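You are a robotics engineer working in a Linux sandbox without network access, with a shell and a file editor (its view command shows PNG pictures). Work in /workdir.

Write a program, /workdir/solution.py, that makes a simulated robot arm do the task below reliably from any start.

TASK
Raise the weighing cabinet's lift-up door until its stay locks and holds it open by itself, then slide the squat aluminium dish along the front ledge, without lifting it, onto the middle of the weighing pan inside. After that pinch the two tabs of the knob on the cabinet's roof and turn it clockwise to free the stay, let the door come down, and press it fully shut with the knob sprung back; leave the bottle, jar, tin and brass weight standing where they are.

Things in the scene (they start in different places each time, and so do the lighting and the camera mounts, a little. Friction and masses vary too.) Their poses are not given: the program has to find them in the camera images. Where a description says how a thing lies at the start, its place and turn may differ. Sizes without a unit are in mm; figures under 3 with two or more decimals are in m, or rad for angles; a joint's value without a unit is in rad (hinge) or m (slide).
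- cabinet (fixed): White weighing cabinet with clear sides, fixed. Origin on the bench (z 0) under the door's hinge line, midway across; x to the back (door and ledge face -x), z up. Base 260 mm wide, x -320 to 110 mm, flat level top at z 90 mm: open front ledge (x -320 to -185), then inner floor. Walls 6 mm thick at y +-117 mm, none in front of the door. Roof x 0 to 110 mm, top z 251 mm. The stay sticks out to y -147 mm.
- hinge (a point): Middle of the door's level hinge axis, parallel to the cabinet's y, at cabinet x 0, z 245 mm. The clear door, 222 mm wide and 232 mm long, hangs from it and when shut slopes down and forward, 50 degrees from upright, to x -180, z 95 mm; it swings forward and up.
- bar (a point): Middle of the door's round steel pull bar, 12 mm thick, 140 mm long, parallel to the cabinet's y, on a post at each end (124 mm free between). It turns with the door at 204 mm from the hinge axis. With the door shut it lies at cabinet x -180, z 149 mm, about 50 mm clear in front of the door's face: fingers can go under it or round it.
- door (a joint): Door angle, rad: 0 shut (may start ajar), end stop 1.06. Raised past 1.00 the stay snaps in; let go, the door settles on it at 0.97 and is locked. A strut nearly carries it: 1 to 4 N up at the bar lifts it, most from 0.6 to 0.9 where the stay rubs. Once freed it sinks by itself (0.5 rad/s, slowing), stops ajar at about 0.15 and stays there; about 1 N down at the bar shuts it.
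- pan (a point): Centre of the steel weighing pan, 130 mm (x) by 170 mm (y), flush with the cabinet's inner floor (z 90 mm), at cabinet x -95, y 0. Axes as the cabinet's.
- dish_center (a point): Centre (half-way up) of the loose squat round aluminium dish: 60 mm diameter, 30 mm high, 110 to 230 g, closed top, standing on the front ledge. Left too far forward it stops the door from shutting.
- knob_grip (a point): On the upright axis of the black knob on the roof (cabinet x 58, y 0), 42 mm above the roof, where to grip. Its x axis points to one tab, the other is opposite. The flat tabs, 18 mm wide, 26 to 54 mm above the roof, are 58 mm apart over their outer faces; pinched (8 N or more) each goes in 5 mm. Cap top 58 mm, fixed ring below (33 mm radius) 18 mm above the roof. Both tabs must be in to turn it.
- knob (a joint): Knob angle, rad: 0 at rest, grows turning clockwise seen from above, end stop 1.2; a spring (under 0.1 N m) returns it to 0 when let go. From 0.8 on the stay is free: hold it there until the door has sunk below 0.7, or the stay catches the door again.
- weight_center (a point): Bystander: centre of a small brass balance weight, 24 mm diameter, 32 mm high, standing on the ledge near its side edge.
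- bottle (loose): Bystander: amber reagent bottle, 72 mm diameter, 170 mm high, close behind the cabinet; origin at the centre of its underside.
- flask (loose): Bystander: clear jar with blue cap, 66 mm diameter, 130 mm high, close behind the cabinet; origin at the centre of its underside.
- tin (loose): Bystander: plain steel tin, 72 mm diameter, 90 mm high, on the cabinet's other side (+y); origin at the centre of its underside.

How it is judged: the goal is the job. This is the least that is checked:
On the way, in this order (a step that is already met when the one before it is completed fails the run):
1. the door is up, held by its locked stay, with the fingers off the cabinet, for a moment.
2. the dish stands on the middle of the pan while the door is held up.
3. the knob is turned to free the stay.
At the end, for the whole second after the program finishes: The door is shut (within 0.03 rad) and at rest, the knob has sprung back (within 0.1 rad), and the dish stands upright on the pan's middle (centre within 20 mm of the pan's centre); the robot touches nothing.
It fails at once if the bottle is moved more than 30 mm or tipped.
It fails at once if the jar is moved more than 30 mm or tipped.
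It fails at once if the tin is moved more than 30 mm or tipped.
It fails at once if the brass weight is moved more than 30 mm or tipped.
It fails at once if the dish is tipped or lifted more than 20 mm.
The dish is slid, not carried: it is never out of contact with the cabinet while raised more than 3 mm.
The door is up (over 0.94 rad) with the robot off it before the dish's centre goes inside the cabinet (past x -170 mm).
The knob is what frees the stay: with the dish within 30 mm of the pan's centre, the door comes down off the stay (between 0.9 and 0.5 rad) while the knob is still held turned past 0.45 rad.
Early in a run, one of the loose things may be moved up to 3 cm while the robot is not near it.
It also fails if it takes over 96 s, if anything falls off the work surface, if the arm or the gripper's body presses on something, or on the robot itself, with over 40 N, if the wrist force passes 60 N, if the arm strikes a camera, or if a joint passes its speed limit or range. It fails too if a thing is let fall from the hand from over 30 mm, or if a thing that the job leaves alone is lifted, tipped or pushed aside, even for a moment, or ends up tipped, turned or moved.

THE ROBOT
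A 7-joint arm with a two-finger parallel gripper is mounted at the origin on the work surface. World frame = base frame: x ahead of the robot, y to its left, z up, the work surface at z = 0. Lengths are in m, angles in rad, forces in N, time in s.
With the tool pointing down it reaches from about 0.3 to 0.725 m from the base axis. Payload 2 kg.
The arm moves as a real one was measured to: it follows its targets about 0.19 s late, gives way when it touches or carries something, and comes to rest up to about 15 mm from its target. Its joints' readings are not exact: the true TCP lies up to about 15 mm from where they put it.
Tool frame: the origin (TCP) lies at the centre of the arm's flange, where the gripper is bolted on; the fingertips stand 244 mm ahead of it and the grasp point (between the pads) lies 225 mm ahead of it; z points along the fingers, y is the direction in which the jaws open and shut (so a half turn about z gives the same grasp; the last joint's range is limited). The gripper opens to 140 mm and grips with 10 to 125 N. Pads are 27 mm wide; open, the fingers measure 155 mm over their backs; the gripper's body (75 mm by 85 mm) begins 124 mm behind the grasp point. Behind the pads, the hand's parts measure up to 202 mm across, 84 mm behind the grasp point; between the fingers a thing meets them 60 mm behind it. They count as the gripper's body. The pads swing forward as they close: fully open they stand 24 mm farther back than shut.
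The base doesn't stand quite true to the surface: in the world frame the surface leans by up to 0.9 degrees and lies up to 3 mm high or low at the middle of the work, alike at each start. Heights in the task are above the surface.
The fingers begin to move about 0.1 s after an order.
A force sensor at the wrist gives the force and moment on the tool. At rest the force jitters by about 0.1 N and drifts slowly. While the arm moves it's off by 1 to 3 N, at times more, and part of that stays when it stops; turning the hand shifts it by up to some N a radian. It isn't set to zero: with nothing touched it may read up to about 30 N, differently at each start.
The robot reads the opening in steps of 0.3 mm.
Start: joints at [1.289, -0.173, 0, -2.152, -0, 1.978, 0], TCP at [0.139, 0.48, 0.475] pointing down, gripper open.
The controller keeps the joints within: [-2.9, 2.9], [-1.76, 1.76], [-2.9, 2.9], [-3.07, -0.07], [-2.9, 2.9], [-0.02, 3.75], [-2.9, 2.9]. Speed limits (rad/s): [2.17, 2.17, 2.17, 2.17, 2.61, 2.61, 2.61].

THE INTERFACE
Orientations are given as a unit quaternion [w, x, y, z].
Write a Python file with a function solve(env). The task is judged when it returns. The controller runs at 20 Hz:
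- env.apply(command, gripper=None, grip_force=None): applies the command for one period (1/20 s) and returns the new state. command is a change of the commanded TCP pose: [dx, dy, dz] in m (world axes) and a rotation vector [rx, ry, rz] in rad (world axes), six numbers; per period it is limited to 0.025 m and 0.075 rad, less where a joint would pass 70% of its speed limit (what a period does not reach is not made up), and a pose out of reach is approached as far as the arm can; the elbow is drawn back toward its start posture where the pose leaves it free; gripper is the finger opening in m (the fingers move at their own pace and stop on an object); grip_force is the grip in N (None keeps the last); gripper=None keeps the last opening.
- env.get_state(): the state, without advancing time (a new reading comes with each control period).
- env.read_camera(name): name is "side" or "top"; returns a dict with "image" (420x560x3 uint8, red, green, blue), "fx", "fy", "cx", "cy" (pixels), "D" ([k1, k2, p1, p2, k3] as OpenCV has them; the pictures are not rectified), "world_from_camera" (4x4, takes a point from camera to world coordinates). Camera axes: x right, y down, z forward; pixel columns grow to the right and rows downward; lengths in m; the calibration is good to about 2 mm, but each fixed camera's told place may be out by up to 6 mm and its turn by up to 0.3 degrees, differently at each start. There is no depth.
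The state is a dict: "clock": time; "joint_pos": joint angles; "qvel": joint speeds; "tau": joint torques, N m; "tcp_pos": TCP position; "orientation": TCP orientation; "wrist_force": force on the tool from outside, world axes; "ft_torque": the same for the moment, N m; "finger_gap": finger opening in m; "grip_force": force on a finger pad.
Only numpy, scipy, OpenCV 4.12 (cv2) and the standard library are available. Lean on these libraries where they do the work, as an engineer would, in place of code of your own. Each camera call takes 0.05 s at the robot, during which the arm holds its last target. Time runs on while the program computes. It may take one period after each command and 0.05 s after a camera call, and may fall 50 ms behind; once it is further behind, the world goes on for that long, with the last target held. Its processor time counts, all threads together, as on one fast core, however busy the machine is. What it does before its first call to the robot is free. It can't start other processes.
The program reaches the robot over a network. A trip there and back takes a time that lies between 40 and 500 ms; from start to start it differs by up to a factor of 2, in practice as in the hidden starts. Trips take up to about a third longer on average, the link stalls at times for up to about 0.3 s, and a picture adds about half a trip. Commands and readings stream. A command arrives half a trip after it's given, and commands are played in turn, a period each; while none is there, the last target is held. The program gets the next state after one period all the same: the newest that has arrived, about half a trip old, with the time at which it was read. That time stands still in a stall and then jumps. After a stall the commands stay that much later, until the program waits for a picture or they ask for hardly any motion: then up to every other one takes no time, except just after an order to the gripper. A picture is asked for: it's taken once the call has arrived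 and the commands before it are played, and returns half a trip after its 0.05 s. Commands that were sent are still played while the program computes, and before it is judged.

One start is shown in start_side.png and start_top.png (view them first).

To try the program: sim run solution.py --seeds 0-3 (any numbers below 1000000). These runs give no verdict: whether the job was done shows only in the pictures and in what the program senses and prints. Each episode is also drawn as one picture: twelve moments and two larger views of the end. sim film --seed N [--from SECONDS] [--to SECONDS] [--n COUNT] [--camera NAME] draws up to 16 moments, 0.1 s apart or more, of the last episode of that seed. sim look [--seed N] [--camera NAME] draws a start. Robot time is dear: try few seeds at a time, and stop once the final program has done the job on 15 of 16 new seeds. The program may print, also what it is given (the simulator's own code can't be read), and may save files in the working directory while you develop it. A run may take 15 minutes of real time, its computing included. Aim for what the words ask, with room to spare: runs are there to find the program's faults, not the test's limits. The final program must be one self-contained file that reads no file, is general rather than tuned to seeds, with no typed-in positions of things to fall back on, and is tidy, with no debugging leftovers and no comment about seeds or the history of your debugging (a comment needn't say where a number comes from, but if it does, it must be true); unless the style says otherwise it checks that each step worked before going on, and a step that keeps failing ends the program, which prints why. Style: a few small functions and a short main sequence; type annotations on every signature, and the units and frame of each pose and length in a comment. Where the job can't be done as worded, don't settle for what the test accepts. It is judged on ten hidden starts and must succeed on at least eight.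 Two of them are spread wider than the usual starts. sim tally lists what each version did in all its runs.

View /workdir/start_side.png

View /workdir/start_top.png

```bash
cd /workdir; ls -la; sim --help; sim run --help; sim look --help; sim film --help; nproc; python3 -V; python3 -c "import scipy,cv2,numpy;print(scipy.__version__,numpy.__version__)"; python3 -c "import matplotlib"
```

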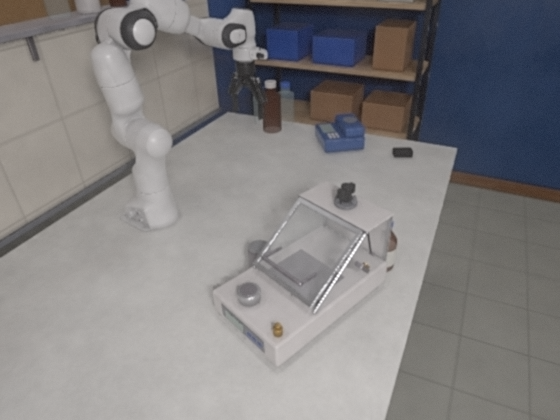

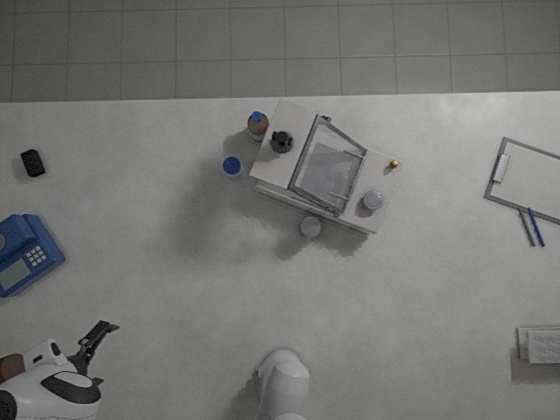

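```text
total 572
drwxr-xr-x  3 agent agent   4096 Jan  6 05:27 .
drwxr-xr-x 23 root  root    4096 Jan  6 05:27 ..
drwxr-xr-x  2 agent agent   4096 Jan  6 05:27 pics
-rw-r--r--  1 agent agent 276793 Jan  1  1970 start_side.png
-rw-r--r--  1 agent agent 294395 Jan  1  1970 start_top.png
usage: sim [-h] {run,look,film,tally} ...

positional arguments:
  {run,look,film,tally}

options:
  -h, --help            show this help message and exit
usage: sim run [-h] [--seeds SEEDS] [--film] program

positional arguments:
  program

options:
  -h, --help     show this help message and exit
  --seeds SEEDS
  --film
usage: sim look [-h] [--seed SEED] [--camera CAMERA]

options:
  -h, --help       show this help message and exit
  --seed SEED
  --camera CAMERA
usage: sim film [-h] [--seed SEED] [--from START] [--to STOP] [--n N]
                [--camera CAMERA]

options:
  -h, --help       show this help message and exit
  --seed SEED
  --from START
  --to STOP
  --n N
  --camera CAMERA
4
Python 3.13.15
1.16.1 2.3.5
Traceback (most recent call last):
  File "<string>", line 1, in <module>
    import matplotlib
ModuleNotFoundError: No module named 'matplotlib'
```

```bash
cd /workdir; mkdir -p data; cat > grab.py <<'E'
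import numpy as np, pickle, time, os, glob
def solve(env):
    s=env.get_state()
    out={'s':s,'side':[],'top':[]}
    for i in range(3):
        for n in('side','top'):
            out[n].append(env.read_camera(n)); 
    print(env.get_state())
    for n in ('side','top'): print({k:v for k,v in out[n][0].items() if k!='image'})
    pickle.dump(out,open(f'data/g{len(glob.glob("data/g*.pkl"))}_{os.getpid()}.pkl','wb'))
E
sim run grab.py --seeds 0-1; ls data pics; sim look --seed 2; sim tally
```

```text
seed 0: ran (2.29 s)
  peaks (forces smoothed over 0.04 s; joint_speed as a share of its limit): {'wrist_N': 0.07, 'joint_speed': 0.0}
  printed:
    {'clock': 0.9583, 'joint_pos': array([ 1.28897312e+00, -1.74226143e-01, -4.03959491e-04, -2.15097467e+00,
           -9.45384561e-07,  1.97858145e+00,  3.50747477e-06]), 'qvel': array([ 6.69772798e-04, -2.30424037e-04,  2.01643859e-05,  1.82117138e-03,
           -1.01028806e-03, -9.80117698e-04, -8.05782824e-04]), 'tau': array([  0.24374256, -25.38269396,   0.08806201,  23.63883028,
             0.64945039,   2.43622196,  -0.06556015]), 'tcp_pos': array([0.1392654 , 0.48025469, 0.47586835]), 'orientation': array([-5.78096576e-04,  7.99528460e-01,  6.00627506e-01,  7.11960960e-04]), 'wrist_force': array([  7.13680807,  13.96499706, -23.13638525]), 'ft_torque': array([ 0.36089043, -0.4473049 , -0.15200695]), 'grip_force': 0.0, 'finger_gap': 0.139988}
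    {'fx': 412.0833583208154, 'fy': 412.0833583208154, 'cx': 290.2779522085187, 'cy': 211.92244421153822, 'D': array([-0.03945887,  0.        ,  0.        ,  0.        ,  0.        ]), 'world_from_camera': array([[ 0.90228512,  0.23902487, -0.35881566,  0.97422441],
           [ 0.43113659, -0.50346134,  0.74876426, -0.95352156],
           [-0.00167653, -0.83029741, -0.55731804,  0.87407624],
           [ 0.        ,  0.        ,  0.        ,  1.        ]])}
    {'fx': 388.61494219035666, 'fy': 388.61494219035666, 'cx': 279.16594335293195, 'cy': 212.4068592712579, 'D': array([0.00074107, 0.        , 0.        , 0.        , 0.        ]), 'world_from_camera': array([[ 0.01107738, -0.99283699,  0.11896218,  0.39136637],
           [-0.99992427, -0.01036067,  0.00664155, -0.03023369],
           [-0.00536144, -0.11902674, -0.99287657,  1.32922602],
           [ 0.        ,  0.        ,  0.        ,  1.        ]])}
seed 1: ran (2.28 s)
  peaks (forces smoothed over 0.04 s; joint_speed as a share of its limit): {'wrist_N': 0.07, 'joint_speed': 0.0}
  printed:
    {'clock': 0.9417, 'joint_pos': array([ 1.28897567e+00, -1.74233176e-01, -4.10443985e-04, -2.15097603e+00,
           -7.96621132e-07,  1.97857985e+00,  3.35662418e-06]), 'qvel': array([-0.00025144,  0.00011586, -0.00117384, -0.00013522,  0.00022277,
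            0.00122592, -0.00161304]), 'tau': array([  0.19075806, -25.4118399 ,   0.08662769,  23.61076966,
             0.6676862 ,   2.40247821,  -0.06580731]), 'tcp_pos': array([0.13926699, 0.48025275, 0.47587108]), 'orientation': array([-5.79825129e-04,  7.99529581e-01,  6.00626010e-01,  7.13213132e-04]), 'wrist_force': array([  2.05552816, -13.09461233,  -6.06998823]), 'ft_torque': array([-0.15393683,  0.05463449, -0.14688948]), 'grip_force': 0.0, 'finger_gap': 0.139988}
    {'fx': 412.0833583208154, 'fy': 412.0833583208154, 'cx': 290.2779522085187, 'cy': 211.92244421153822, 'D': array([-0.03945887,  0.        ,  0.        ,  0.        ,  0.        ]), 'world_from_camera': array([[ 0.89045623,  0.24868098, -0.38111085,  0.99073497],
           [ 0.45505923, -0.48113459,  0.74928673, -0.95606564],
           [ 0.00296775, -0.84063504, -0.54159387,  0.8700153 ],
           [ 0.        ,  0.        ,  0.        ,  1.        ]])}
    {'fx': 388.61494219035666, 'fy': 388.61494219035666, 'cx': 279.16594335293195, 'cy': 212.4068592712579, 'D': array([0.00074107, 0.        , 0.        , 0.        , 0.        ]), 'world_from_camera': array([[ 0.01407844, -0.99234095,  0.12272426,  0.39086787],
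           [-0.99968692, -0.01650805, -0.01880299, -0.00946524],
           [ 0.02068492, -0.12242112, -0.99226267,  1.31121536],
           [ 0.        ,  0.        ,  0.        ,  1.        ]])}
2 run
data:
g0_871.pkl
g1_870.pkl

pics:
picture: /workdir/pics/look_1.png
version 1, grab.py: 2 runs, on seeds 0-1; peak wrist force 0 N, highest fall 0 mm, largest shift of a thing to be left alone 0 mm
The program as it stands hasn't run.
```

```bash
cd /workdir; cat > grab.py <<'E'
import numpy as np, pickle, os, glob
def solve(env):
    s=env.get_state()
    out={'s':s,'side':[],'top':[]}
    for i in range(3):
        for n in('side','top'):
            out[n].append(env.read_camera(n)); 
    k=int(abs(out['top'][0]['world_from_camera'][0,3])*1e8)%100000
    print(k)
    pickle.dump(out,open(f'data/k{k}.pkl','wb'))
E
rm data/g*; sim run grab.py --seeds 0-15 > grab.log; python3 - <<'E'
import re,os,pickle,cv2,numpy as np
t=open('grab.log').read()
for s,k in re.findall(r'seed (\d+):.*?printed:\s+(\d+)',t,re.S): os.rename(f'data/k{k}.pkl',f'data/s{s}.pkl')
for n in('top','side'):
    ims=[]
    for s in range(16):
        d=pickle.load(open(f'data/s{s}.pkl','rb'))
        im=d[n][0]['image'][...,::-1]
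        ims.append(im[40:300,150:470] if n=='top' else im[140:400,160:480])
    cv2.imwrite(f'pics/all_{n}.png',cv2.resize(np.vstack([np.hstack(ims[i*4:i*4+4]) for i in range(4)]),None,fx=1.4,fy=1.4,interpolation=cv2.INTER_CUBIC))
E
```

View /workdir/pics/all_top.png

View /workdir/pics/all_side.png

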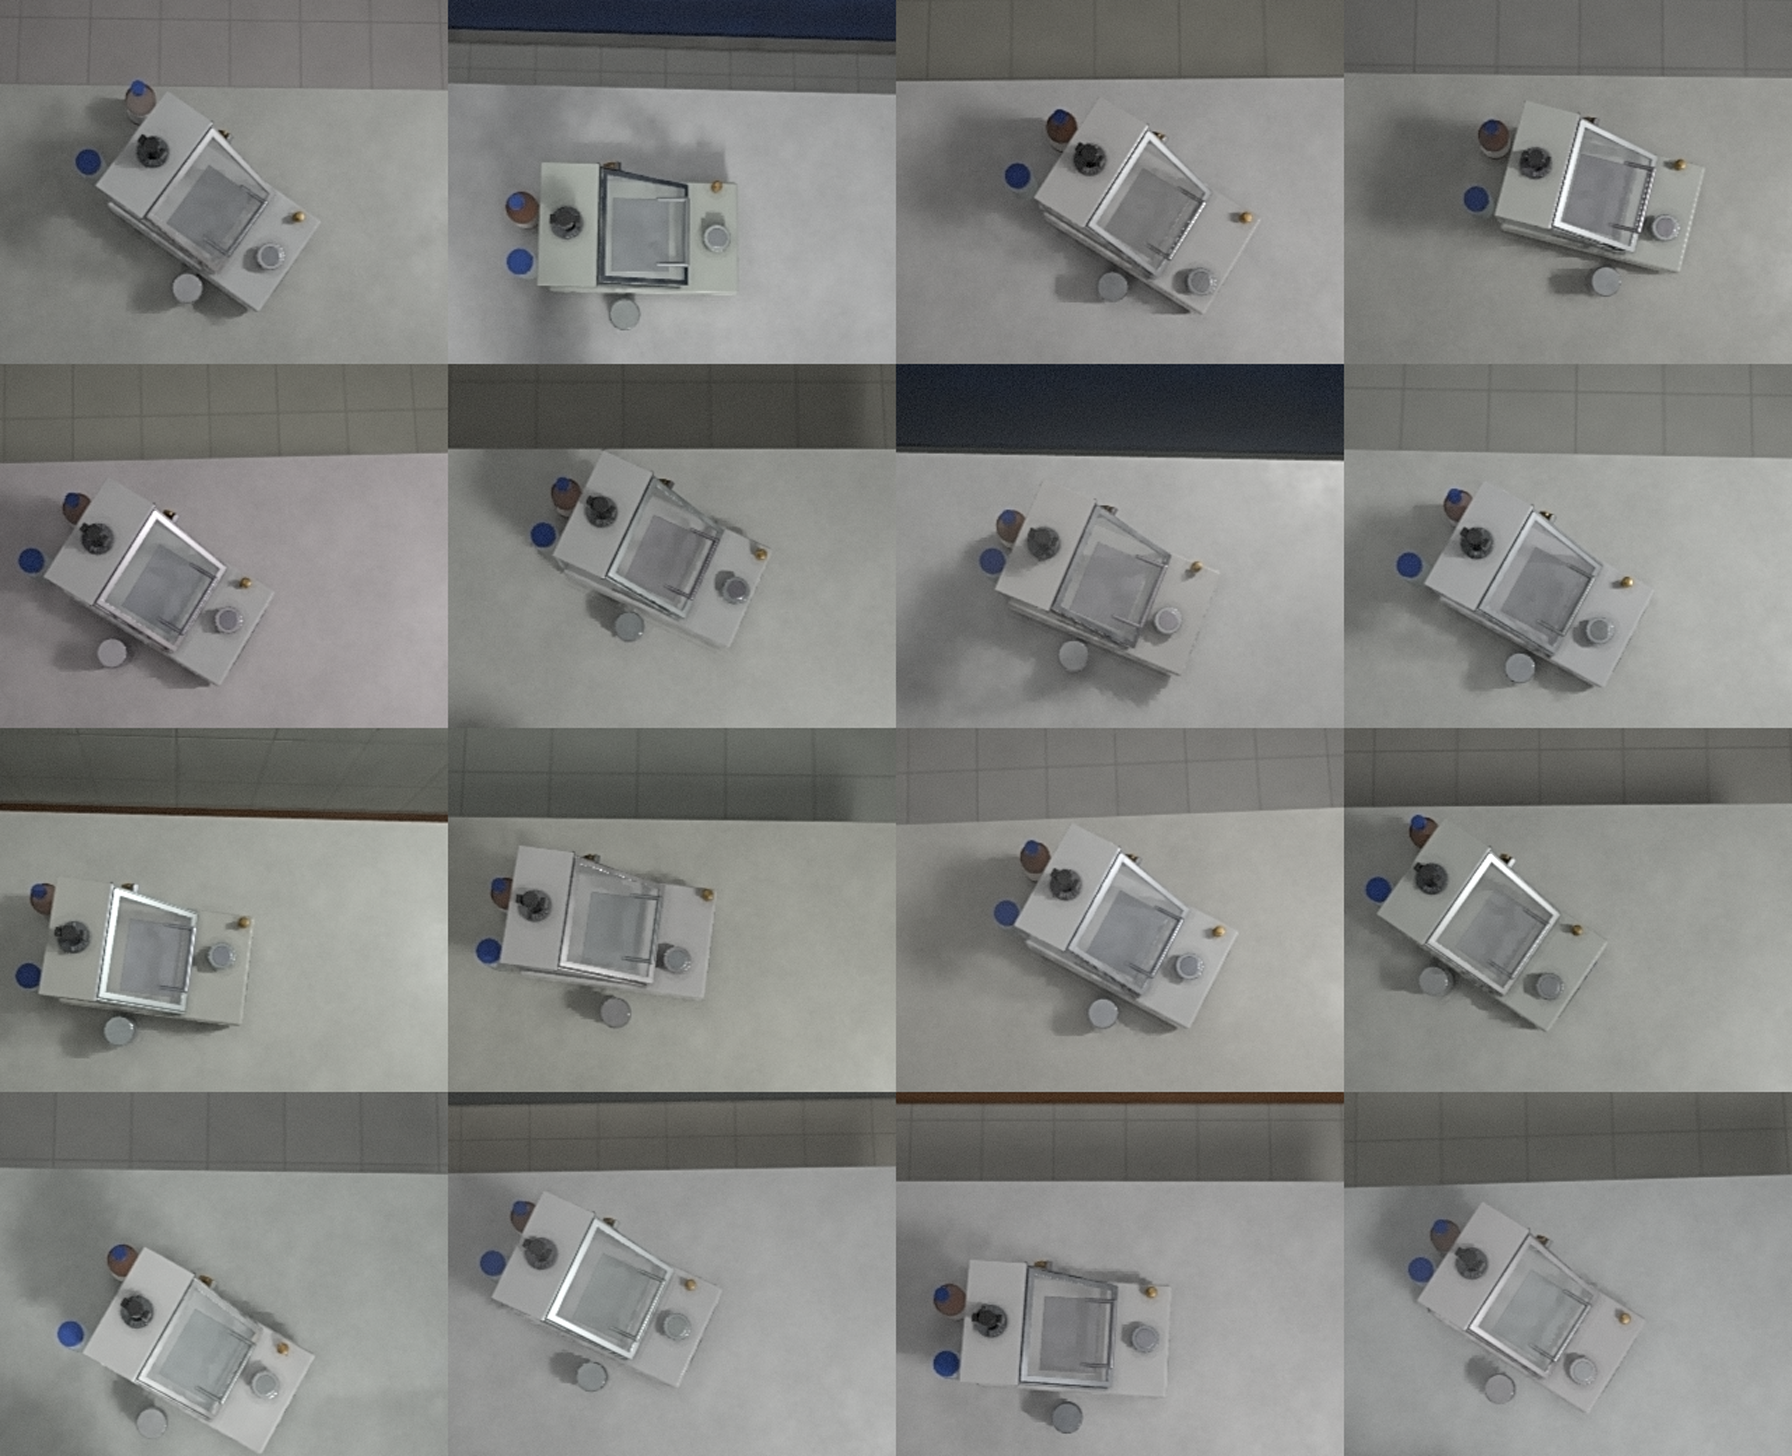

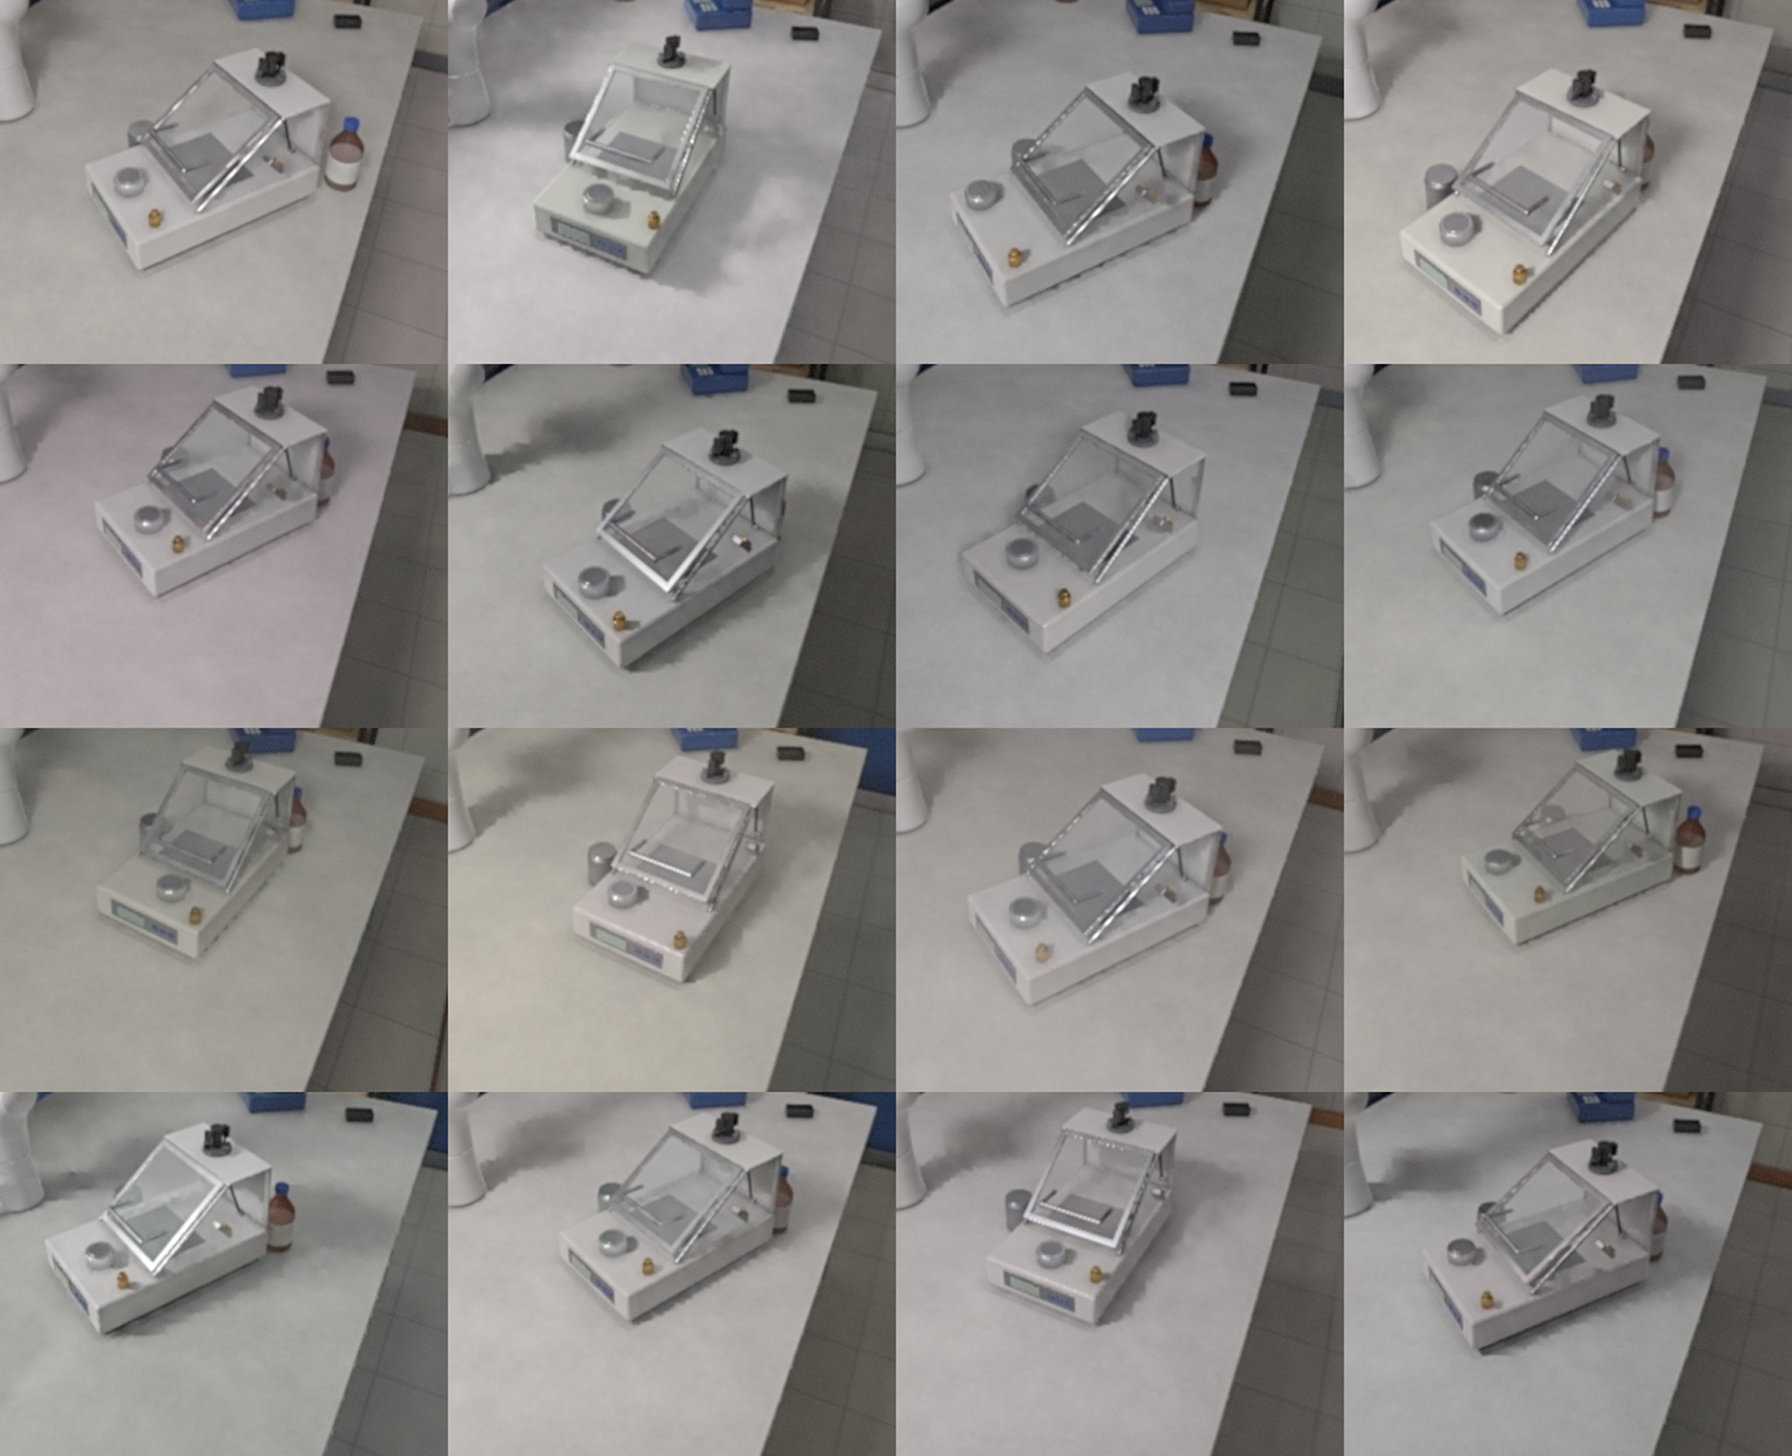

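```bash
cd /workdir; python3 - <<'E'
import pickle,cv2,numpy as np
rows=[]
for s in (1,6):
    d=pickle.load(open(f'data/s{s}.pkl','rb'))
    t=np.mean([x['image'] for x in d['top']],0)[...,::-1].astype(np.uint8)[100:290,190:400]
    u=np.mean([x['image'] for x in d['side']],0)[...,::-1].astype(np.uint8)[160:350,200:410]
    rows.append(np.hstack([t,u]))
cv2.imwrite('pics/z.png',cv2.resize(np.vstack(rows),None,fx=4.4,fy=4.4,interpolation=cv2.INTER_CUBIC))
ks=[]
for s in range(16):
    d=pickle.load(open(f'data/s{s}.pkl','rb'))
    r=[]
    for n,roi in (('top',(115,240,160,300)),('side',(150,230,300,390))):
        t=np.mean([x['image'] for x in d[n]],0)[...,::-1].astype(np.uint8)
        g=cv2.GaussianBlur(t.max(2),(0,0),4)[roi[0]:roi[1],roi[2]:roi[3]]
        y,x=np.unravel_index(g.argmin(),g.shape);y+=roi[0];x+=roi[2]
        c=t[y-18:y+18,x-18:x+18]
        r.append(cv2.resize(((c/255.)**.6*255).astype(np.uint8),None,fx=6,fy=6,interpolation=cv2.INTER_CUBIC))
    ks.append(np.hstack(r))
cv2.imwrite('pics/k.png',np.vstack([np.hstack(ks[i*4:i*4+4]) for i in range(4)]))
print(np.std([x['image'].astype(float) for x in d['top']],0,ddof=1).mean(),np.std([x['image'].astype(float) for x in d['side']],0,ddof=1).mean())
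E
```

View /workdir/pics/z.png

View /workdir/pics/k.png

```text
1.7398721194301343 1.3869789881570882
```

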